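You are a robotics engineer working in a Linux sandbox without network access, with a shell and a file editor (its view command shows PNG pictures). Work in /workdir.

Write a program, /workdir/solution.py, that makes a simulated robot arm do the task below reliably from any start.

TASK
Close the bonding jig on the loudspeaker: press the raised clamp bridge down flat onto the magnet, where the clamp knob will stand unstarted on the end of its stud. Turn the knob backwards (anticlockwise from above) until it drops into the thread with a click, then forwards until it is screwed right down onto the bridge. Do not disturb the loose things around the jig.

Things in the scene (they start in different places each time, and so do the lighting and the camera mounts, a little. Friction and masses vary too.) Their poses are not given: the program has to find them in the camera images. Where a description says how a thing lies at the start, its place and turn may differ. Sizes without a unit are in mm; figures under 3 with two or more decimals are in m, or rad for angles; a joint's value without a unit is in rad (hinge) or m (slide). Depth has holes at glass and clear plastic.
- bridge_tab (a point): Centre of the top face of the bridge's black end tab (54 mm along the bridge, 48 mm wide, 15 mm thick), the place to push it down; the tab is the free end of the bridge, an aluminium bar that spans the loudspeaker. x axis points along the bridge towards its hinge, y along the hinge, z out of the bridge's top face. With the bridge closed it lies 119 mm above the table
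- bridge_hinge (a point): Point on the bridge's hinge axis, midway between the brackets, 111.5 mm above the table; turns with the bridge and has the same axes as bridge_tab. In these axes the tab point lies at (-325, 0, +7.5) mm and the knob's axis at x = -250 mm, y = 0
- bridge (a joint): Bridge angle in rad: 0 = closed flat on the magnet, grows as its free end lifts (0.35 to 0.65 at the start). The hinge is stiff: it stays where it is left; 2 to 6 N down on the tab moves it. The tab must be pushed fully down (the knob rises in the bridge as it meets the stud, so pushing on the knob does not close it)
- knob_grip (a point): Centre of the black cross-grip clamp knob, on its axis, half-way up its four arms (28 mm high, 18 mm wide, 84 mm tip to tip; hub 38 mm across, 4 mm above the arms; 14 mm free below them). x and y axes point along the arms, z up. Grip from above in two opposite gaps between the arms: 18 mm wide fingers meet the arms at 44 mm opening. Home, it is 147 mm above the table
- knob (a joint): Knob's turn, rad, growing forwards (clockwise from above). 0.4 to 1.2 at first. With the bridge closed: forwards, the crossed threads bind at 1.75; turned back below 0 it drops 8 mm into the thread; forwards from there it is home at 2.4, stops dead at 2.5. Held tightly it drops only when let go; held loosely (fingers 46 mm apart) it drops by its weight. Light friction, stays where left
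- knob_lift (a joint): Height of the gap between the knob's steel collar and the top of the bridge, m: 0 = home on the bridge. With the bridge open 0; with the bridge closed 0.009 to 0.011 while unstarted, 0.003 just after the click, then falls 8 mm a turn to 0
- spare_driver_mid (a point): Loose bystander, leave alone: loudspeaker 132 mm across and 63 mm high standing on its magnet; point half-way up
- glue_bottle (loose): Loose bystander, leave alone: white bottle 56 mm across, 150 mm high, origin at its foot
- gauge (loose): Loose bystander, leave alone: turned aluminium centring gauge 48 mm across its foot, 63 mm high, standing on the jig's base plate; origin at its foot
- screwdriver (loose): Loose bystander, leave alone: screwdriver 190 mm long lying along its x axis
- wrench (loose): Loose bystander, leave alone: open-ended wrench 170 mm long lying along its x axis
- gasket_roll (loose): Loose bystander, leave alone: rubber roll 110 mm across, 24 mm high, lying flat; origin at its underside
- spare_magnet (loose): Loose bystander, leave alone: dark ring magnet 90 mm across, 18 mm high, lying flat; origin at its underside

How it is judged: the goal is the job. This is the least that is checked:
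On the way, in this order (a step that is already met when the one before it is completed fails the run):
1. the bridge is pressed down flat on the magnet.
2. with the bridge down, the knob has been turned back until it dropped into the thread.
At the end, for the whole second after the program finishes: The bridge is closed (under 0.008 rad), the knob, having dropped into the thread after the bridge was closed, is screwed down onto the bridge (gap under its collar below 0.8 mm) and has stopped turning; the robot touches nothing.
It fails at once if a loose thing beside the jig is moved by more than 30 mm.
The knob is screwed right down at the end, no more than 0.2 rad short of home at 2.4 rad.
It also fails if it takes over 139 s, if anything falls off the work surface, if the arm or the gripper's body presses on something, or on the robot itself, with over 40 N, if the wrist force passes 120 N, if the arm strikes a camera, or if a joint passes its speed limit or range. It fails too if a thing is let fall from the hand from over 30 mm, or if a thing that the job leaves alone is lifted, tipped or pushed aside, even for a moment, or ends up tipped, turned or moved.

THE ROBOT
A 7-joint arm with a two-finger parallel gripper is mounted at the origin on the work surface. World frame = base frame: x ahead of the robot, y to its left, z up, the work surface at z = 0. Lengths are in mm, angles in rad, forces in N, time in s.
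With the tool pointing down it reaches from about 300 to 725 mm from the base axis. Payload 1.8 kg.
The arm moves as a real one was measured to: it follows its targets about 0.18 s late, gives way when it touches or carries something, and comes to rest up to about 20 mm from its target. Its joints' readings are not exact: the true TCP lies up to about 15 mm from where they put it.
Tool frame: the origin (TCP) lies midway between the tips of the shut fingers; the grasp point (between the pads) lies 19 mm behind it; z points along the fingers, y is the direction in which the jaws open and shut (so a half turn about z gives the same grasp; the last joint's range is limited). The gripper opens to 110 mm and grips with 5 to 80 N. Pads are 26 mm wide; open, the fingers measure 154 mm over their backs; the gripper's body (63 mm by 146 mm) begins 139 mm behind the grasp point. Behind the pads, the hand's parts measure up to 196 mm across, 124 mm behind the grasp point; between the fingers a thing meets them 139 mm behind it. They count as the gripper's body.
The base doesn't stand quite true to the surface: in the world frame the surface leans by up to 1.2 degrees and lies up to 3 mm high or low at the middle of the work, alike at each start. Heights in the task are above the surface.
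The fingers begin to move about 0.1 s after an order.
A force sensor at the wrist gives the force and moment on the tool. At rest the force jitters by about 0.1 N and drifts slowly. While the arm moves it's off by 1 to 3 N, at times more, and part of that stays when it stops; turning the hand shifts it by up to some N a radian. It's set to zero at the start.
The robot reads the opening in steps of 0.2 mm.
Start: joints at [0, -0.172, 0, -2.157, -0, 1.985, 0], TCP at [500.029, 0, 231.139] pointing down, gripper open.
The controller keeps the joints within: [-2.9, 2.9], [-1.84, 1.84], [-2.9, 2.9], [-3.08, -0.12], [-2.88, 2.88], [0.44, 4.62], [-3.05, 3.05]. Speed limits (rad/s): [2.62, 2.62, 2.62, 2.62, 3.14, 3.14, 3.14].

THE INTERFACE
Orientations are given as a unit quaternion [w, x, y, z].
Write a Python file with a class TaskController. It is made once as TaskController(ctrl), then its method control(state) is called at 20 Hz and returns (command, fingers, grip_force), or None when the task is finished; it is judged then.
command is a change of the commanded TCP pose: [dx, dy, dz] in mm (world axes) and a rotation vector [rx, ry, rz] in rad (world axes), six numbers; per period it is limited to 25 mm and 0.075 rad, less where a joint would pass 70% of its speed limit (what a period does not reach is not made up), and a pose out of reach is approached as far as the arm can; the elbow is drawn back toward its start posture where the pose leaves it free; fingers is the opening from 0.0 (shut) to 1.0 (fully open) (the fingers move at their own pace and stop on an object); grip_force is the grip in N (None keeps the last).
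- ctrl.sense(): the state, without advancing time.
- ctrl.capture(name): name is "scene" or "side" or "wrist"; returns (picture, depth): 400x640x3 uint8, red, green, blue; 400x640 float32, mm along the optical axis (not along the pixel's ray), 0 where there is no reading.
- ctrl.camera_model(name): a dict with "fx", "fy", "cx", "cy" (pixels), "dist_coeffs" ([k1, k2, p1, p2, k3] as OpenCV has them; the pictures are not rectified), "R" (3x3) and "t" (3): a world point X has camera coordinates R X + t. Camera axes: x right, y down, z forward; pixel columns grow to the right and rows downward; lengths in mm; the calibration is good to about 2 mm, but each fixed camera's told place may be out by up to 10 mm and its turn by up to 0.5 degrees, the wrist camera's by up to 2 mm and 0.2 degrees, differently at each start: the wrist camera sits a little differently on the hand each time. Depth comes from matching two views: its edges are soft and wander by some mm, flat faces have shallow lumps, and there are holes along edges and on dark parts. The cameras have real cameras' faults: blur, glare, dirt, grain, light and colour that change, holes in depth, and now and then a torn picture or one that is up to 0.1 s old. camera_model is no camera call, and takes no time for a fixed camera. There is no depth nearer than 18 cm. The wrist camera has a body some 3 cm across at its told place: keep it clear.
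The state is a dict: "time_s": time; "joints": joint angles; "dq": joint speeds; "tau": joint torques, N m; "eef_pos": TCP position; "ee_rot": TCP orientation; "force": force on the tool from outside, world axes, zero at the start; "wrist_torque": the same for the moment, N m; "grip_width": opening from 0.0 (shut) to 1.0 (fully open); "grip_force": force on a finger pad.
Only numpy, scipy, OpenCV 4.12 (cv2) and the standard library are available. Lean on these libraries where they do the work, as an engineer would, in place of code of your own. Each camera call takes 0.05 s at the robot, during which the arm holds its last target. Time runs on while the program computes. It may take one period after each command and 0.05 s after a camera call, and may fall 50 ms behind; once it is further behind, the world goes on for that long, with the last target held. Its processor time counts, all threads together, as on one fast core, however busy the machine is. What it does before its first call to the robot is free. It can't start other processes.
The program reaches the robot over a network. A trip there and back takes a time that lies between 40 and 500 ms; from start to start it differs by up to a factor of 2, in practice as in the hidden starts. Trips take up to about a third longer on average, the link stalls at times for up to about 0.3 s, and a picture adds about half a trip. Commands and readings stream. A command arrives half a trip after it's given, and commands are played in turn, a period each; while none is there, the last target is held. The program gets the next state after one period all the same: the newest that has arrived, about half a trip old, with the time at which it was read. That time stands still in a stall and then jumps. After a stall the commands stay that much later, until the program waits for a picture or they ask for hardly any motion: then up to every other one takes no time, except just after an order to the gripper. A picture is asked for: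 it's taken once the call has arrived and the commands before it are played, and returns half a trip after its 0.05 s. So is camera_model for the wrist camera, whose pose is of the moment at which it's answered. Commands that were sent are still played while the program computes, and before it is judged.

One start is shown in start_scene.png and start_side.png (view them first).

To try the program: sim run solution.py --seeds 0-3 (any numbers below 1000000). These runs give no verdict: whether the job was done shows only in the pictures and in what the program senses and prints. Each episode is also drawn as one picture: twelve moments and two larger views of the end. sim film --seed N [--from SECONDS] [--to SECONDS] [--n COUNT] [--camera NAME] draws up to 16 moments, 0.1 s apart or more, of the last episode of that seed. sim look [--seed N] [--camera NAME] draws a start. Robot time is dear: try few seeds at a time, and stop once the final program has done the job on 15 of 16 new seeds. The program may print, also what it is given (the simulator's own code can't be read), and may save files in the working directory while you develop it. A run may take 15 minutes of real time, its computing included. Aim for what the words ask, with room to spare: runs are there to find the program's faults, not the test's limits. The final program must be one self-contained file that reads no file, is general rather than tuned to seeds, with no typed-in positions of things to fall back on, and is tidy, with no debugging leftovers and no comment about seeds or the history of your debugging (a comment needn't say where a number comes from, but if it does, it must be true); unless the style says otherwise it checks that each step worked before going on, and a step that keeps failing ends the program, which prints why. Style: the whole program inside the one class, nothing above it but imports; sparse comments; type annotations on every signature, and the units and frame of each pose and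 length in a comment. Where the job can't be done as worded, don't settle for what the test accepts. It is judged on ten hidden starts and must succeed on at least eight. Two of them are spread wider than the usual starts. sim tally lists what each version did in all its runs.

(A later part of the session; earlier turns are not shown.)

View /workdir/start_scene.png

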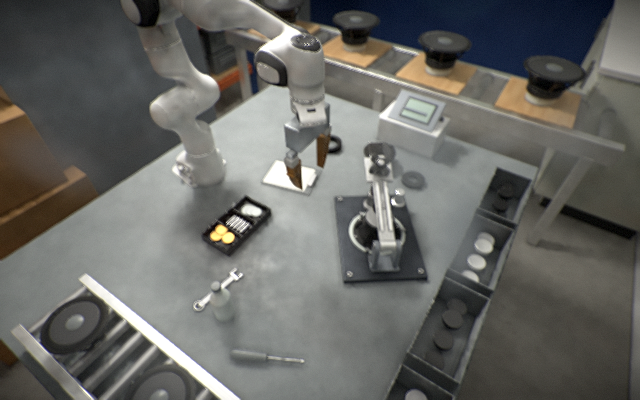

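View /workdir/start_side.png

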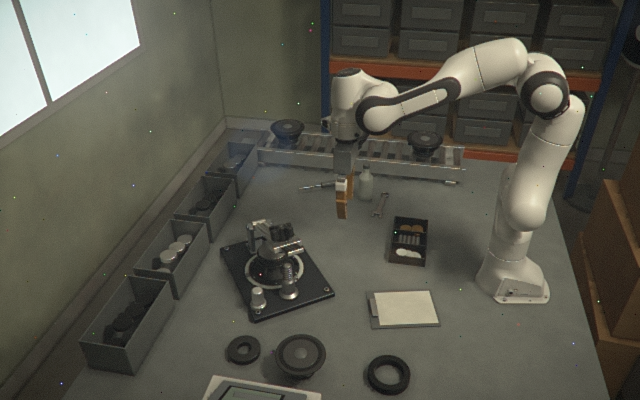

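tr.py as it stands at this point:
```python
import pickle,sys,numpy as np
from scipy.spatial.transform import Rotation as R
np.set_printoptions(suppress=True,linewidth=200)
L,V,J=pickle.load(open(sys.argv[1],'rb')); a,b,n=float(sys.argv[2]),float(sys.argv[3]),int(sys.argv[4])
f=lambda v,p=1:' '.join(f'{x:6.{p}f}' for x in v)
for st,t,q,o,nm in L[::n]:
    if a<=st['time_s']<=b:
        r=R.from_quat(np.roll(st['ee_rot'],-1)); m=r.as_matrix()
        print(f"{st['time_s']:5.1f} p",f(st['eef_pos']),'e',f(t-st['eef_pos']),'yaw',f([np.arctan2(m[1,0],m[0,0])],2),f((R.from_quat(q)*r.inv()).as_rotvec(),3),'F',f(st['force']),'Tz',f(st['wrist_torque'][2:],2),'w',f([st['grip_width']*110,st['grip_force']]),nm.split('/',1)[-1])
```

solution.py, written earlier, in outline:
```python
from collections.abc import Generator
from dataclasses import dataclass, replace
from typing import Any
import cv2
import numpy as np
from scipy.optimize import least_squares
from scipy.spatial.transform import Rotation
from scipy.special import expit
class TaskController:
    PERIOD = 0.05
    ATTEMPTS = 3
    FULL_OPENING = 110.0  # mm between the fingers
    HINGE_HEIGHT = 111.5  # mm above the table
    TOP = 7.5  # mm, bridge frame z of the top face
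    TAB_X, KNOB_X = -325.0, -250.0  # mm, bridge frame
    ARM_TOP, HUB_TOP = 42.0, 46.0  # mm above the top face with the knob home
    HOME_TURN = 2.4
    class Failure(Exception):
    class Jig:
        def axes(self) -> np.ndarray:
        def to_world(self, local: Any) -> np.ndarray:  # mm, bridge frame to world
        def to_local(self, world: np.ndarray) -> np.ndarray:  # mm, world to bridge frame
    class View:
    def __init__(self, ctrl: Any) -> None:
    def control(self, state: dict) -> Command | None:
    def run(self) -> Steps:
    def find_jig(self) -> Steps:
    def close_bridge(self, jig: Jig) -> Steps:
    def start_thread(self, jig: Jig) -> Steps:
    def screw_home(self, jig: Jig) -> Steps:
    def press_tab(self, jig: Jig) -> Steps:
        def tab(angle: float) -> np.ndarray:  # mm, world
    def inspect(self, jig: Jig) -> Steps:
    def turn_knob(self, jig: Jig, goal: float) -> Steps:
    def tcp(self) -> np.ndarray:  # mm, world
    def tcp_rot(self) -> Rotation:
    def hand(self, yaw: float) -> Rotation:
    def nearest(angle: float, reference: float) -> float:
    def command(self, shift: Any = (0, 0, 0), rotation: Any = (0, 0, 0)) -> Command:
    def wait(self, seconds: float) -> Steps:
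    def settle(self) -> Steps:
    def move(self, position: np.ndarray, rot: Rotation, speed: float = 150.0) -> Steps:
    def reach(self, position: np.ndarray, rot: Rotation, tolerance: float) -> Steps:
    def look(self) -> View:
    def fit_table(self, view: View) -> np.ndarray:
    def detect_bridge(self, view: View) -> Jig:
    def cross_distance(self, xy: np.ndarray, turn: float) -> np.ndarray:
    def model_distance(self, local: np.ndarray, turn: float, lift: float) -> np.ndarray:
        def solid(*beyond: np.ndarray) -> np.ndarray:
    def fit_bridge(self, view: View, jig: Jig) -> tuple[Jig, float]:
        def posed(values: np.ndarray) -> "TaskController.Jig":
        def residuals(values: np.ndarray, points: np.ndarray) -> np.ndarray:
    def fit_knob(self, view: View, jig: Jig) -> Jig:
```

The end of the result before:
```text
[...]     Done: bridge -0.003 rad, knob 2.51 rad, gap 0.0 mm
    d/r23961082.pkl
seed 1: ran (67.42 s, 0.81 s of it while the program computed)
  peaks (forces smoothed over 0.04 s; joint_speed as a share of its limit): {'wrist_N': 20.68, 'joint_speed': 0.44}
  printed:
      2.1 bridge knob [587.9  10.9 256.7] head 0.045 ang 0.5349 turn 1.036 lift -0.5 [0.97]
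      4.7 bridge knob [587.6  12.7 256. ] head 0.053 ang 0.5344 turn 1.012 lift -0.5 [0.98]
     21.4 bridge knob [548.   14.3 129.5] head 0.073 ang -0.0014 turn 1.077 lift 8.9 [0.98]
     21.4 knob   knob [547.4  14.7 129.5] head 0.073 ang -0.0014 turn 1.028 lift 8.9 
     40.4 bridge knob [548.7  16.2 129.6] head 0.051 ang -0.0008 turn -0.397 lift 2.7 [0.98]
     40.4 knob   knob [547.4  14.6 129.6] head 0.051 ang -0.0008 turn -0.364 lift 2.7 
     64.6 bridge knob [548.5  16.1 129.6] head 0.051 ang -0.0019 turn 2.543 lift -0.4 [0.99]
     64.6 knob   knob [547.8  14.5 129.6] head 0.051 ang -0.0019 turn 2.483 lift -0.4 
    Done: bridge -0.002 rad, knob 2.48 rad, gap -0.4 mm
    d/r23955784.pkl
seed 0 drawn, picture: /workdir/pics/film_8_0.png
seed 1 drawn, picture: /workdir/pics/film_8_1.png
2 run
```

View /workdir/pics/film_8_0.png

```bash
cd /workdir; python3 tr.py d/r23961082.pkl 5 66 7
```

```bash
cd /workdir; cat > ov.py <<'E'
import pickle,sys,cv2,numpy as np
from scipy.spatial.transform import Rotation as R
from solution import TaskController as T
def col(d,a,b):
    c=cv2.applyColorMap(np.clip((d-a)/(b-a)*255,0,255).astype(np.uint8),cv2.COLORMAP_TURBO); c[d==0]=0; return c
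rows=[]
for f in sys.argv[1:]:
    L,V,J=pickle.load(open(f,'rb')); ims=[];ds=[]
    for i,(im,d,m,st) in list(enumerate(V))[-5:]:
        im=im[...,::-1].copy(); dc=col(d,230,450)
        js=[j for j in J if j[0]==i]
        if js:
            j=js[-1]; j=T.Jig(j[2],R.from_rotvec(j[3]),*j[4:])
            P=[[x,y,7.5] for x,y in[(-352,24),(-352,-24),(-292,42),(-292,-42),(-208,42),(-208,-42),(-100,24),(-100,-24)]]+[[-250,0,53.5+j.lift]]
            P+=[[-250+r*np.cos(a-j.turn),r*np.sin(a-j.turn),49.5+j.lift] for a in np.arange(4)*np.pi/2 for r in(22,32,42)]
            K=np.array([[m['fx'],0,m['cx']],[0,m['fy'],m['cy']],[0,0,1]])
            for u in cv2.projectPoints(j.to_world(P),cv2.Rodrigues(m['R'])[0],m['t'],K,m['dist_coeffs'])[0][:,0]:
                for z in(im,dc): cv2.circle(z,tuple(int(round(x)) for x in u),2,(0,0,255),-1)
        ims.append(im[:300,140:520]); ds.append(dc[:300,140:520])
    while len(ims)<5: ims.append(ims[0]*0); ds.append(ims[0]*0)
    rows+=[np.hstack(ims),np.hstack(ds)]
cv2.imwrite('pics/ov.png',np.vstack(rows))
E
python3 ov.py d/r23961082.pkl d/r23955784.pkl
```

View /workdir/pics/ov.png

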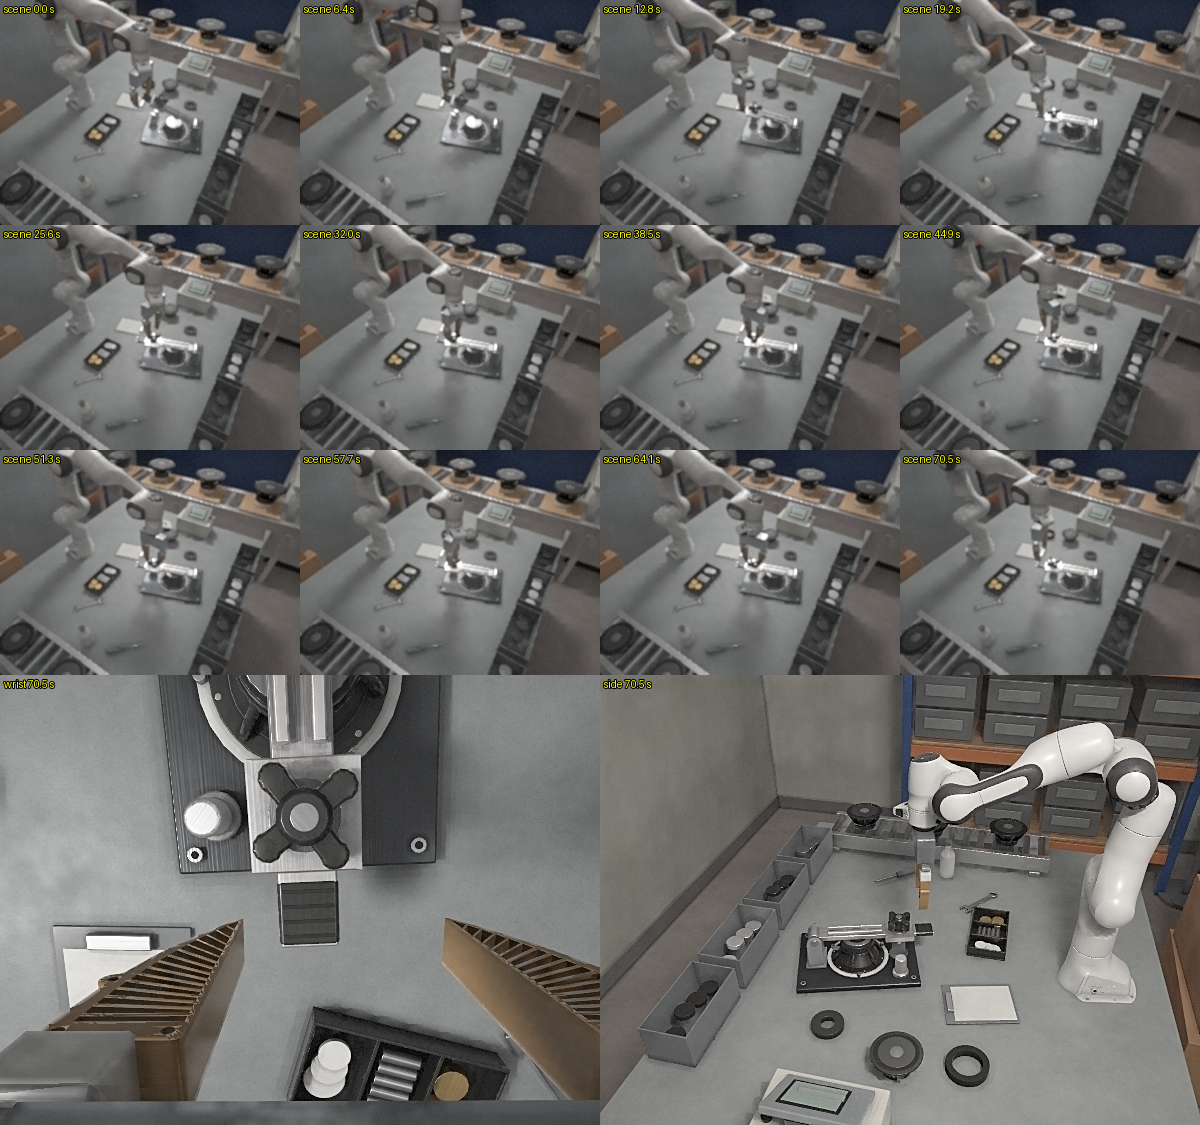

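```text
  6.5 p  549.1   -9.5  366.6 e   -9.9   13.5  -35.9 yaw   0.27 -0.015 -0.015  0.016 F   -0.3    0.0   -0.0 Tz   0.01 w  110.0    0.0 press_tab/move
  7.3 p  545.4    9.0  320.5 e   -9.3    1.8   -3.4 yaw   0.30 -0.014 -0.016 -0.013 F    0.5    1.1   -1.2 Tz  -0.00 w    0.5    0.0 press_tab/reach/settle/wait
  7.7 p  539.4   14.0  312.7 e   -3.3   -3.2    4.3 yaw   0.31 -0.014 -0.018 -0.018 F   -0.6    0.3    0.2 Tz   0.00 w    0.5    0.0 press_tab/reach/settle
  8.0 p  538.9   14.0  314.7 e   -4.4   -4.8   -9.0 yaw   0.31 -0.021 -0.021 -0.027 F   -0.2   -0.2   -0.1 Tz  -0.00 w    0.5    0.0 press_tab/reach/move
  8.9 p  538.4   11.5  293.5 e   -5.4   -4.0    0.8 yaw   0.29 -0.020 -0.019 -0.019 F   -0.6    0.0   -1.5 Tz  -0.01 w    0.5    0.0 press_tab/reach/settle/wait
  9.2 p  535.9   11.2  289.6 e   -2.9   -3.6    4.7 yaw   0.29 -0.019 -0.019 -0.017 F   -0.1    0.0   -0.0 Tz  -0.01 w    0.5    0.0 press_tab/reach/settle
  9.6 p  535.7   11.1  291.1 e   -8.2   -5.5   -6.5 yaw   0.29 -0.019 -0.016 -0.017 F   -0.0    0.1   -0.1 Tz   0.00 w    0.5    0.0 press_tab
  9.9 p  535.6   11.1  290.9 e  -15.2   -7.9  -20.1 yaw   0.29 -0.019 -0.017 -0.017 F   -0.3    0.1    0.1 Tz   0.01 w    0.5    0.0 press_tab
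 10.2 p  532.8   10.8  284.1 e  -19.0   -9.8  -27.4 yaw   0.29 -0.018 -0.017 -0.017 F   -0.3    0.4   -0.1 Tz   0.00 w    0.5    0.0 press_tab
 10.6 p  525.3    9.2  268.2 e  -17.5  -10.2  -26.0 yaw   0.29 -0.017 -0.014 -0.016 F    0.4    0.3    2.6 Tz  -0.00 w    0.5    1.1 press_tab
 10.9 p  521.1    8.1  259.6 e  -18.4  -10.9  -32.2 yaw   0.29 -0.018 -0.006 -0.014 F    0.7    0.2    2.3 Tz  -0.00 w    0.5    1.2 press_tab
 11.2 p  515.4    6.6  246.0 e  -17.2  -11.0  -33.5 yaw   0.28 -0.018 -0.008 -0.012 F    0.3    0.6    2.5 Tz  -0.01 w    0.5    1.2 press_tab
 11.7 p  508.9    4.9  228.5 e  -14.5  -10.8  -31.2 yaw   0.28 -0.018 -0.009 -0.010 F    0.2    0.1    2.6 Tz  -0.01 w    0.5    1.1 press_tab
 12.0 p  504.3    3.7  213.4 e  -13.0  -10.8  -31.6 yaw   0.28 -0.018 -0.009 -0.008 F    0.2    0.2    1.8 Tz   0.01 w    0.5    1.1 press_tab
 12.4 p  500.1    2.7  197.8 e  -11.2  -10.8  -31.5 yaw   0.28 -0.019 -0.008 -0.007 F    0.2    0.9    1.6 Tz   0.00 w    0.5    1.0 press_tab
 12.7 p  497.0    2.0  184.2 e   -9.7  -10.9  -33.6 yaw   0.28 -0.019 -0.004 -0.006 F    0.6    0.5    2.2 Tz   0.00 w    0.5    1.0 press_tab
 13.1 p  493.5    0.8  169.8 e   -7.0  -10.3  -33.0 yaw   0.28 -0.019  0.001 -0.005 F    1.5    0.9    2.2 Tz  -0.00 w    0.5    1.0 press_tab
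 13.4 p  490.7   -0.2  160.4 e   -4.4   -9.4  -26.4 yaw   0.27 -0.018  0.004 -0.004 F    0.9    0.9    1.8 Tz   0.00 w    0.5    1.0 press_tab
 13.8 p  488.7   -0.7  144.0 e   -2.4   -8.9  -12.8 yaw   0.27 -0.018  0.004 -0.004 F    0.6    0.9    1.8 Tz  -0.00 w    0.5    0.9 press_tab
 14.1 p  488.1   -0.9  139.5 e   -1.9   -8.8  -11.1 yaw   0.27 -0.018  0.002 -0.004 F    0.7    0.7    2.1 Tz  -0.01 w    0.5    0.9 press_tab
 14.4 p  488.0   -0.9  137.6 e   -1.8   -8.8  -12.1 yaw   0.27 -0.018  0.003 -0.004 F    0.7    1.0    2.1 Tz   0.00 w    0.5    1.1 press_tab
 14.8 p  488.0   -0.9  136.9 e   -1.8   -8.9  -14.1 yaw   0.27 -0.018  0.003 -0.004 F    0.1    1.0    3.7 Tz   0.01 w    0.5    1.8 press_tab
 15.2 p  487.9   -0.9  134.4 e   -1.7   -9.0  -14.4 yaw   0.27 -0.018  0.004 -0.004 F   -0.0    1.3    3.7 Tz  -0.00 w    0.5    1.8 press_tab
 15.5 p  487.8   -0.9  131.7 e   -1.5   -9.0  -14.5 yaw   0.27 -0.018  0.004 -0.004 F   -0.0    1.0    3.6 Tz  -0.00 w    0.5    1.8 press_tab
 15.9 p  487.7   -0.8  128.8 e   -1.4   -9.1  -14.4 yaw   0.27 -0.018  0.003 -0.004 F    0.1    1.2    3.8 Tz   0.00 w    0.5    1.8 press_tab
 16.1 p  487.7   -0.8  126.8 e   -1.3   -9.2  -15.2 yaw   0.28 -0.018  0.003 -0.004 F    0.1    1.3    3.8 Tz  -0.00 w    0.5    1.8 press_tab
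 16.5 p  487.7   -0.8  124.5 e   -1.2   -9.2  -15.7 yaw   0.28 -0.018  0.003 -0.004 F   -1.0    1.3    6.1 Tz   0.01 w    0.5    3.1 press_tab
 16.9 p  487.7   -0.8  124.4 e   -1.1   -9.2  -18.4 yaw   0.28 -0.018  0.003 -0.004 F   -1.2    1.5    7.4 Tz   0.01 w    0.5    3.7 press_tab
 17.3 p  487.7   -0.8  124.3 e   -1.0   -9.2  -21.1 yaw   0.28 -0.018  0.004 -0.004 F   -2.2    1.6    9.7 Tz  -0.00 w    0.5    4.8 press_tab
 17.6 p  487.8   -0.8  124.1 e   -0.8   -9.2  -23.7 yaw   0.28 -0.018  0.004 -0.004 F   -2.9    1.5   11.5 Tz  -0.01 w    0.5    5.8 press_tab
 18.0 p  487.8   -0.8  124.0 e   -0.6   -9.2  -26.4 yaw   0.28 -0.018  0.005 -0.004 F   -3.8    1.6   13.8 Tz  -0.00 w    0.5    6.8 press_tab
 18.3 p  487.8   -0.8  123.9 e   -0.5   -9.2  -29.1 yaw   0.28 -0.018  0.005 -0.004 F   -4.4    1.4   15.7 Tz  -0.00 w    0.5    7.8 press_tab
 19.2 p  487.9   -0.8  123.6 e   -0.5   -9.2  -29.6 yaw   0.28 -0.018  0.006 -0.004 F   -6.0    1.5   20.1 Tz   0.01 w    0.5    9.9 press_tab/settle/wait
 19.6 p  487.9   -0.8  123.7 e   -0.5   -9.2   16.2 yaw   0.28 -0.018  0.006 -0.004 F   -6.1    1.6   19.9 Tz   0.01 w    0.5    9.9 press_tab/move
 19.9 p  487.9   -0.8  123.7 e    2.7  -12.7   55.4 yaw   0.28 -0.015  0.009  0.000 F   -6.1    1.6   19.8 Tz   0.02 w    0.5    9.9 inspect/move
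 20.2 p  488.1   -1.6  128.5 e   12.0  -22.4   95.8 yaw   0.27 -0.004  0.018  0.014 F   -0.8   -0.1   -1.6 Tz  -0.01 w    0.5    0.0 inspect/settle/wait
 21.1 p  503.5  -20.8  220.5 e   -3.4   -3.3    3.8 yaw   0.27 -0.003  0.014  0.018 F   -0.2    0.0    0.3 Tz   0.01 w  110.0    0.0 inspect/settle
 22.8 p  503.0  -20.8  220.4 e   38.7   28.8  -11.4 yaw   0.27  0.001  0.008 -0.256 F   -0.1    0.6   -0.1 Tz   0.01 w  110.0    0.0 turn_knob/move
 23.6 p  539.5   14.3  205.2 e   19.5    6.9   -2.6 yaw  -0.02  0.002  0.001 -0.074 F    0.1    0.9   -0.6 Tz  -0.00 w   71.9    0.0 turn_knob/reach/settle/wait
 24.0 p  553.7   22.4  196.2 e    5.3   -1.2    6.4 yaw  -0.07 -0.001 -0.006 -0.023 F   -0.4    0.6   -0.0 Tz   0.00 w   71.9    0.0 turn_knob/reach/settle
 24.4 p  554.9   22.4  197.5 e    6.1   -1.9    2.7 yaw  -0.08 -0.001 -0.004 -0.032 F    0.0    0.3    0.1 Tz   0.01 w   71.9    0.0 turn_knob/reach/move
 25.4 p  555.1   20.0  196.1 e    8.0   -0.2    1.7 yaw  -0.10 -0.002 -0.007 -0.022 F    0.0    0.2   -0.1 Tz  -0.00 w   71.9    0.0 turn_knob/reach/settle/wait
 25.8 p  555.2   19.8  195.1 e   11.5    1.1    0.2 yaw  -0.10 -0.002 -0.012 -0.019 F    0.1    0.3    0.2 Tz   0.01 w   71.9    0.0 turn_knob/reach/move
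 26.7 p  558.3   20.5  192.8 e    8.6    0.5    2.4 yaw  -0.10 -0.003 -0.007 -0.019 F   -0.0    0.4   -0.0 Tz   0.01 w   71.9    0.0 turn_knob/reach/settle/wait
 26.9 p  558.5   20.7  192.1 e    8.6    0.0  -12.4 yaw  -0.10 -0.003 -0.008 -0.019 F    0.1    0.1    0.0 Tz   0.01 w   71.9    0.0 turn_knob/move
 27.4 p  558.7   20.7  192.3 e    8.5   -0.4  -40.2 yaw  -0.10 -0.003 -0.007 -0.019 F    0.1    0.1    0.2 Tz  -0.01 w   71.9    0.0 turn_knob/move
 28.4 p  565.2   20.7  147.7 e    2.0   -0.4    2.5 yaw  -0.10 -0.005 -0.012 -0.018 F    0.1    0.2   -0.4 Tz  -0.02 w   71.9    0.0 turn_knob/reach/settle/wait
 28.8 p  565.6   20.8  147.7 e   -4.1   -1.0    2.5 yaw  -0.10 -0.009 -0.016 -0.016 F    0.0    0.1    0.1 Tz   0.01 w   71.9    0.0 turn_knob/reach/move
 29.7 p  564.2   21.6  145.0 e   -3.1   -1.9    5.4 yaw  -0.10 -0.009 -0.016 -0.017 F    0.1    0.1   -0.1 Tz   0.00 w   71.9    0.0 turn_knob/reach/move
 30.6 p  560.2   21.0  147.8 e   -3.6   -2.6    5.1 yaw  -0.10 -0.012 -0.017 -0.016 F    0.1   -0.4   -0.0 Tz  -0.01 w   71.9    0.0 turn_knob/reach/settle/wait
 30.9 p  559.1   20.9  148.6 e   -2.3   -2.8    3.8 yaw  -0.10 -0.013 -0.015 -0.015 F   -0.0    0.2    0.2 Tz   0.00 w   71.9    0.0 turn_knob/reach/move
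 31.8 p  558.8   21.0  147.9 e   -1.9   -3.2    4.0 yaw  -0.10 -0.014 -0.015 -0.014 F   -0.0    0.3    0.2 Tz   0.00 w   71.9    0.0 turn_knob/reach/settle/wait
 32.1 p  558.7   21.0  147.8 e   -1.8   -3.2    4.1 yaw  -0.10 -0.014 -0.015 -0.014 F    0.2    0.2    0.1 Tz   0.01 w   71.9    0.0 turn_knob/wait
 32.4 p  558.7   21.0  147.8 e   -1.8   -3.2    4.1 yaw  -0.10 -0.014 -0.015 -0.014 F    0.2    0.1    0.1 Tz  -0.01 w   71.9    0.0 turn_knob/wait
 32.8 p  560.5   24.7  148.0 e   -3.6   -6.9    3.9 yaw  -0.10 -0.014 -0.009 -0.018 F    0.7    1.9    0.2 Tz   0.03 w   49.3    7.6 turn_knob/wait
 33.1 p  560.5   24.7  148.0 e   -3.6   -6.9    3.9 yaw  -0.10 -0.014 -0.009 -0.018 F    0.8    1.9    0.3 Tz   0.03 w   49.3    7.6 turn_knob/wait
 33.5 p  560.5   24.7  148.0 e   -3.6   -7.0    3.9 yaw  -0.10 -0.014 -0.009 -0.018 F    0.9    1.8    0.1 Tz   0.02 w   49.3    7.6 turn_knob/wait
 33.8 p  560.5   24.7  148.0 e   -3.6   -6.9    3.9 yaw  -0.10 -0.014 -0.009 -0.018 F    0.8    1.7    0.0 Tz  -0.00 w   49.3    7.6 turn_knob/wait
 34.2 p  560.5   24.7  148.0 e   -3.6   -7.0    3.9 yaw  -0.10 -0.014 -0.009 -0.018 F    0.8    1.9    0.2 Tz   0.01 w   49.3    7.6 turn_knob/wait
 34.6 p  560.5   24.7  148.0 e   -3.6   -6.9    3.9 yaw  -0.10 -0.015 -0.008  0.082 F    0.7    2.0   -0.1 Tz   0.01 w   49.3    7.6 turn_knob
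 34.9 p  560.5   24.7  148.0 e   -3.6   -6.9    3.9 yaw  -0.10 -0.015 -0.006  0.257 F    0.8    1.9    0.2 Tz   0.02 w   49.3    7.6 turn_knob
 35.2 p  560.5   24.8  148.0 e   -3.6   -7.0    3.9 yaw  -0.07 -0.015 -0.005  0.410 F    0.6    1.1    0.3 Tz  -0.05 w   49.3    7.5 turn_knob
 35.6 p  560.5   24.8  148.0 e   -3.6   -7.0    3.9 yaw   0.10 -0.012 -0.006  0.410 F    0.7    0.8    0.8 Tz  -0.06 w   49.3    7.5 turn_knob
 35.9 p  560.6   24.7  148.3 e   -3.7   -6.9    3.6 yaw   0.29 -0.008 -0.006  0.397 F   -0.2    1.7    1.1 Tz  -0.04 w   49.3    7.5 turn_knob
 36.3 p  560.6   24.7  148.4 e   -3.7   -6.9    3.4 yaw   0.47 -0.005 -0.006  0.391 F   -0.2    1.6    0.8 Tz  -0.06 w   49.3    7.5 turn_knob
 36.6 p  560.6   24.7  148.6 e   -3.7   -6.9    3.3 yaw   0.63 -0.002 -0.004  0.402 F   -0.7    2.0    0.8 Tz  -0.07 w   49.3    7.5 turn_knob
 36.9 p  560.6   24.7  148.8 e   -3.7   -6.9    3.1 yaw   0.79  0.001 -0.003  0.417 F   -0.2    2.3    1.3 Tz  -0.06 w   49.3    7.5 turn_knob
 37.4 p  560.7   24.6  149.0 e   -3.8   -6.8    2.9 yaw   1.00  0.004 -0.001  0.382 F   -0.6    2.3    2.2 Tz  -0.07 w   49.3    7.5 turn_knob
 38.2 p  560.5   24.7  148.6 e   -3.6   -6.9    3.3 yaw   1.43  0.004 -0.004  0.031 F    1.2    2.2   -1.8 Tz  -0.03 w   49.3    7.8 turn_knob/settle/wait
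 38.6 p  560.5   24.7  148.6 e   -3.6   -6.9    3.3 yaw   1.45  0.005 -0.004  0.013 F    1.4    2.6   -1.9 Tz  -0.04 w   49.3    7.8 turn_knob/wait
 38.9 p  560.5   24.7  148.6 e   -3.6   -6.9    3.3 yaw   1.45  0.005 -0.004  0.013 F    1.6    2.4   -2.0 Tz  -0.03 w   49.3    7.8 turn_knob/wait
 39.3 p  560.3   23.1  148.4 e   -3.4   -5.3    3.5 yaw   1.45  0.005 -0.004  0.013 F   -0.9   -0.2    0.2 Tz   0.01 w   69.7    0.0 turn_knob/wait
 39.6 p  560.4   19.5  148.3 e   -3.9   -0.8   54.8 yaw   1.45  0.005 -0.005  0.015 F   -0.5   -0.1    0.2 Tz   0.01 w   71.9    0.0 turn_knob/move
 40.0 p  560.4   19.5  148.4 e   -9.0   -4.2   64.6 yaw   1.45  0.005 -0.005 -0.086 F   -0.7   -0.1   -0.3 Tz   0.00 w   71.9    0.0 inspect/move
 40.4 p  559.1   19.1  193.3 e  -27.8  -17.8   24.1 yaw   1.45  0.007 -0.002 -0.486 F   -0.9   -0.0    1.4 Tz   0.01 w   72.4    0.0 inspect/move
 40.7 p  556.7   15.5  210.4 e  -47.7  -29.9   11.9 yaw   1.36  0.009  0.004 -0.848 F   -0.3   -1.0    0.6 Tz   0.02 w  110.0    0.0 inspect/move
 41.0 p  542.4    3.1  210.6 e  -43.0  -24.1   13.8 yaw   0.97 -0.000 -0.000 -0.649 F   -0.7   -0.8   -0.2 Tz   0.00 w  110.0    0.0 inspect/move
 41.9 p  507.8  -19.0  220.1 e   -8.4   -2.0    4.3 yaw   0.34 -0.007  0.004 -0.024 F   -0.1   -0.1    0.2 Tz  -0.01 w  110.0    0.0 inspect/settle
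 43.5 p  507.6  -19.0  219.9 e   -4.8    0.3    3.1 yaw   0.34 -0.008  0.005  0.044 F   -0.0    0.1    0.2 Tz   0.00 w  110.0    0.0 turn_knob/move
 43.9 p  507.6  -19.0  219.9 e   14.4   13.7   -4.9 yaw   0.34 -0.012  0.010  0.410 F   -0.2   -0.0    0.2 Tz   0.00 w  109.5    0.0 turn_knob/move
 44.2 p  507.7  -17.1  219.9 e   38.4   28.6  -15.0 yaw   0.40 -0.015  0.015  0.809 F    0.2    0.0    0.5 Tz  -0.01 w   72.2    0.0 turn_knob/move
 44.5 p  508.7   -7.8  215.9 e   50.0   28.2  -16.2 yaw   0.64 -0.013  0.009  0.805 F   -0.2    0.9    0.3 Tz  -0.00 w   71.9    0.0 turn_knob/move
 45.4 p  550.5   21.1  195.1 e    8.4   -0.6    4.5 yaw   1.42 -0.008 -0.010  0.028 F   -0.6   -0.1   -0.0 Tz   0.00 w   71.9    0.0 turn_knob/reach/settle/wait
 45.7 p  551.1   21.1  195.7 e    9.7   -0.8    2.3 yaw   1.43 -0.010 -0.011  0.028 F   -0.8   -0.2    0.2 Tz  -0.00 w   71.9    0.0 turn_knob/reach/move
 46.6 p  555.9   22.2  191.8 e   10.9   -2.6    1.6 yaw   1.45 -0.016 -0.011  0.027 F   -0.5   -0.0    0.4 Tz   0.01 w   71.9    0.0 turn_knob/reach/settle/wait
 47.0 p  557.7   22.5  189.6 e    9.1   -2.9   -3.7 yaw   1.45 -0.016 -0.012  0.024 F   -0.7    0.1    0.2 Tz   0.00 w   71.9    0.0 turn_knob/move
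 47.3 p  557.9   22.5  189.9 e    9.1   -3.5  -34.0 yaw   1.45 -0.016 -0.012  0.024 F   -0.9   -0.1    0.1 Tz   0.01 w   71.9    0.0 turn_knob/move
 48.1 p  564.1   22.6  148.0 e    2.9   -3.7    0.4 yaw   1.45 -0.015 -0.015  0.022 F   -0.6   -0.1   -0.9 Tz   0.02 w   71.9    0.0 turn_knob/reach/settle/wait
 48.5 p  564.3   22.6  145.5 e    0.4   -5.3    2.5 yaw   1.45 -0.018 -0.020  0.021 F   -0.7   -0.2    0.0 Tz   0.01 w   71.9    0.0 turn_knob/reach/move
 49.3 p  564.5   21.0  143.2 e   -2.2   -5.2    4.3 yaw   1.46 -0.016 -0.020  0.016 F   -0.5   -0.1    0.6 Tz   0.01 w   71.9    0.0 turn_knob/reach/settle/wait
 49.6 p  563.8   20.8  142.0 e   -5.7   -6.2    8.0 yaw   1.46 -0.016 -0.024  0.010 F   -0.7    0.0    0.2 Tz   0.01 w   71.9    0.0 turn_knob/reach/move
 50.5 p  559.8   19.9  145.2 e   -2.0   -5.4    5.0 yaw   1.46 -0.016 -0.020  0.010 F   -0.8   -0.2    0.0 Tz   0.00 w   71.9    0.0 turn_knob/reach/settle/wait
 50.9 p  559.1   19.9  145.2 e   -1.3   -5.8    4.1 yaw   1.46 -0.016 -0.019  0.006 F   -0.7   -0.2    0.1 Tz   0.01 w   71.9    0.0 turn_knob/reach/move
 51.7 p  558.8   19.3  144.6 e   -1.0   -5.2    4.7 yaw   1.46 -0.016 -0.020  0.006 F   -0.7   -0.3    0.2 Tz   0.01 w   71.9    0.0 turn_knob/reach/settle/wait
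 52.0 p  558.8   19.3  144.6 e   -1.0   -5.2    4.7 yaw   1.46 -0.016 -0.020  0.006 F   -0.7   -0.2    0.0 Tz   0.00 w   71.9    0.0 turn_knob/wait
 52.3 p  559.2   19.3  144.7 e   -1.3   -5.2    4.6 yaw   1.46 -0.016 -0.019  0.006 F    1.5   -0.4   -0.1 Tz   0.01 w   61.2    3.9 turn_knob/wait
 52.7 p  559.3   19.2  144.6 e   -1.5   -5.1    4.7 yaw   1.46 -0.016 -0.018  0.006 F   -0.5    0.1    0.1 Tz  -0.00 w   61.2    4.7 turn_knob/wait
 53.0 p  559.3   19.2  144.6 e   -1.5   -5.1    4.7 yaw   1.46 -0.016 -0.018  0.006 F   -0.4   -0.1   -0.0 Tz   0.00 w   61.2    4.7 turn_knob/wait
 53.4 p  559.3   19.2  144.6 e   -1.5   -5.1    4.6 yaw   1.46 -0.016 -0.018  0.006 F   -0.4    0.2    0.1 Tz  -0.00 w   61.2    4.7 turn_knob/wait
 53.8 p  559.3   19.2  144.6 e   -1.5   -5.1    4.7 yaw   1.46 -0.016 -0.018  0.006 F   -0.4    0.1    0.1 Tz  -0.00 w   61.2    4.7 turn_knob/wait
 54.1 p  559.3   19.2  144.6 e   -1.5   -5.1    4.7 yaw   1.46 -0.016 -0.018  0.006 F   -0.6   -0.0    0.2 Tz   0.01 w   61.2    4.7 turn_knob/wait
 54.5 p  559.3   19.2  144.6 e   -1.5   -5.1    4.7 yaw   1.46 -0.016 -0.019 -0.144 F   -0.5   -0.1    0.1 Tz  -0.01 w   61.2    4.7 turn_knob
 54.8 p  559.3   19.2  144.6 e   -1.5   -5.1    4.7 yaw   1.46 -0.016 -0.021 -0.319 F   -0.4    0.0    0.3 Tz   0.00 w   61.2    4.7 turn_knob
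 55.2 p  559.0   19.4  144.3 e   -1.2   -5.3    4.9 yaw   1.33 -0.018 -0.020 -0.371 F   -1.6    0.7    0.7 Tz   0.05 w   61.0    4.7 turn_knob
 55.5 p  558.8   20.0  144.2 e   -1.0   -6.0    5.1 yaw   1.18 -0.020 -0.017 -0.394 F   -0.6    0.3    0.6 Tz   0.05 w   60.5    4.6 turn_knob
 55.8 p  558.8   20.6  144.2 e   -1.0   -6.5    5.1 yaw   1.01 -0.021 -0.013 -0.401 F    0.3    1.5   -0.7 Tz   0.05 w   59.7    4.6 turn_knob
 56.2 p  558.8   20.9  144.2 e   -1.0   -6.8    5.1 yaw   0.80 -0.021 -0.007 -0.368 F    1.8    0.7   -2.0 Tz   0.02 w   58.7    4.7 turn_knob
 56.5 p  559.4   20.8  144.3 e   -1.6   -6.7    4.9 yaw   0.69 -0.019 -0.003 -0.426 F    2.3    0.3   -1.6 Tz   0.01 w   57.2    4.6 turn_knob
 56.9 p  559.6   20.7  144.4 e   -1.8   -6.6    4.9 yaw   0.47 -0.018  0.003 -0.381 F    0.2    0.9   -2.1 Tz   0.03 w   55.7    4.8 turn_knob
 57.2 p  559.0   20.8  144.2 e   -1.2   -6.7    5.1 yaw   0.32 -0.016  0.005 -0.411 F   -0.3    0.9   -2.1 Tz   0.03 w   55.7    4.8 turn_knob
 57.6 p  558.3   21.1  143.8 e   -0.5   -7.0    5.5 yaw   0.14 -0.014  0.006 -0.408 F    0.5    1.6   -1.2 Tz   0.03 w   56.0    4.8 turn_knob
 58.0 p  557.6   21.5  143.5 e    0.2   -7.4    5.8 yaw  -0.05 -0.011  0.008 -0.393 F    0.2    2.4   -1.9 Tz   0.03 w   56.0    4.8 turn_knob
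 58.3 p  557.0   22.0  143.3 e    0.8   -7.9    6.0 yaw  -0.23 -0.008  0.010 -0.382 F    0.9    3.3   -1.1 Tz   0.04 w   55.7    4.8 turn_knob
 58.7 p  556.8   22.5  143.2 e    1.0   -8.5    6.1 yaw  -0.41 -0.004  0.011 -0.380 F    0.3    3.9   -1.5 Tz   0.02 w   55.5    5.1 turn_knob
 59.0 p  557.4   23.2  143.2 e    0.4   -9.2    6.0 yaw  -0.56  0.000  0.011 -0.399 F    2.6    4.8   -1.5 Tz   0.01 w   53.5    6.8 turn_knob
 59.4 p  558.8   23.9  143.2 e   -0.9   -9.8    6.1 yaw  -0.73  0.001  0.014 -0.335 F    2.1    4.7   -1.8 Tz  -0.00 w   51.0    7.9 turn_knob
 59.8 p  559.8   24.3  143.3 e   -2.0  -10.2    6.0 yaw  -0.93 -0.001  0.017 -0.187 F    2.4    4.8   -1.7 Tz  -0.00 w   49.3    9.1 turn_knob
 60.0 p  559.8   24.3  143.2 e   -2.0  -10.2    6.0 yaw  -1.02 -0.001  0.018 -0.149 F    2.3    4.5   -2.4 Tz  -0.00 w   49.3    9.1 turn_knob
 60.4 p  559.8   24.4  143.2 e   -1.9  -10.3    6.0 yaw  -1.09 -0.000  0.018 -0.135 F    2.1    4.3   -1.8 Tz  -0.00 w   49.3    9.1 turn_knob
 60.8 p  559.8   24.4  143.2 e   -1.9  -10.3    6.0 yaw  -1.14  0.000  0.018 -0.136 F    2.5    4.2   -1.9 Tz  -0.01 w   49.3    9.0 turn_knob
 61.1 p  559.8   24.5  143.2 e   -1.9  -10.4    6.0 yaw  -1.19  0.001  0.017 -0.141 F    2.1    3.8   -2.0 Tz   0.00 w   49.3    9.4 turn_knob
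 61.4 p  559.8   24.5  143.3 e   -1.9  -10.4    6.0 yaw  -1.24  0.002  0.017 -0.145 F    1.8    3.5   -1.5 Tz  -0.00 w   49.3    9.4 turn_knob
 61.8 p  559.8   24.5  143.2 e   -1.9  -10.5    6.0 yaw  -1.30  0.003  0.016 -0.139 F    2.5    3.5   -1.7 Tz  -0.01 w   49.3    9.4 turn_knob
 62.2 p  559.8   24.6  143.2 e   -1.9  -10.5    6.0 yaw  -1.35  0.003  0.016 -0.140 F    2.3    3.7   -1.7 Tz  -0.00 w   49.3    9.4 turn_knob
 63.0 p  559.7   24.8  143.2 e   -1.9  -10.7    6.0 yaw  -1.45  0.002  0.016 -0.073 F    1.6    4.4   -1.3 Tz   0.73 w   49.5   15.3 turn_knob/settle/wait
 63.4 p  559.7   24.8  143.2 e   -1.8  -10.7    6.0 yaw  -1.46  0.002  0.016 -0.065 F    2.0    4.2   -1.6 Tz   0.85 w   49.5   17.2 turn_knob/wait
 63.8 p  559.7   24.8  143.2 e   -1.8  -10.7    6.0 yaw  -1.46  0.002  0.016 -0.064 F    1.9    4.0   -1.7 Tz   0.87 w   49.5   17.1 turn_knob/wait
 64.1 p  558.0   19.3  143.5 e   -0.2   -5.2    8.1 yaw  -1.50  0.000  0.010 -0.030 F    1.3    1.4   -0.1 Tz   0.05 w   71.9    0.6 turn_knob/move
 64.5 p  558.5   18.4  143.9 e   -1.1   -3.2   65.4 yaw  -1.50  0.000  0.011 -0.026 F    1.2    0.9   -0.1 Tz   0.04 w   71.9    0.5 turn_knob/move
 64.8 p  558.8   18.0  146.3 e   -5.6   -5.2   64.0 yaw  -1.50 -0.000  0.009  0.103 F    1.4   -0.4   -1.6 Tz   0.01 w   71.9    0.4 inspect/move
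 65.2 p  560.7   16.8  203.6 e  -19.0  -10.7    9.5 yaw  -1.50 -0.003  0.010  0.451 F    0.8   -1.0    2.0 Tz  -0.00 w  101.0    0.0 inspect/move
 65.5 p  558.9   16.7  207.5 e  -32.6  -19.5    9.6 yaw  -1.43 -0.007  0.009  0.842 F    1.2   -0.5    0.9 Tz  -0.02 w  110.0    0.0 inspect/move
 65.9 p  552.1   11.4  206.7 e  -40.9  -23.0   14.2 yaw  -1.07 -0.009 -0.000  0.940 F    0.6    0.2    0.1 Tz  -0.00 w  110.0    0.0 inspect/move
```

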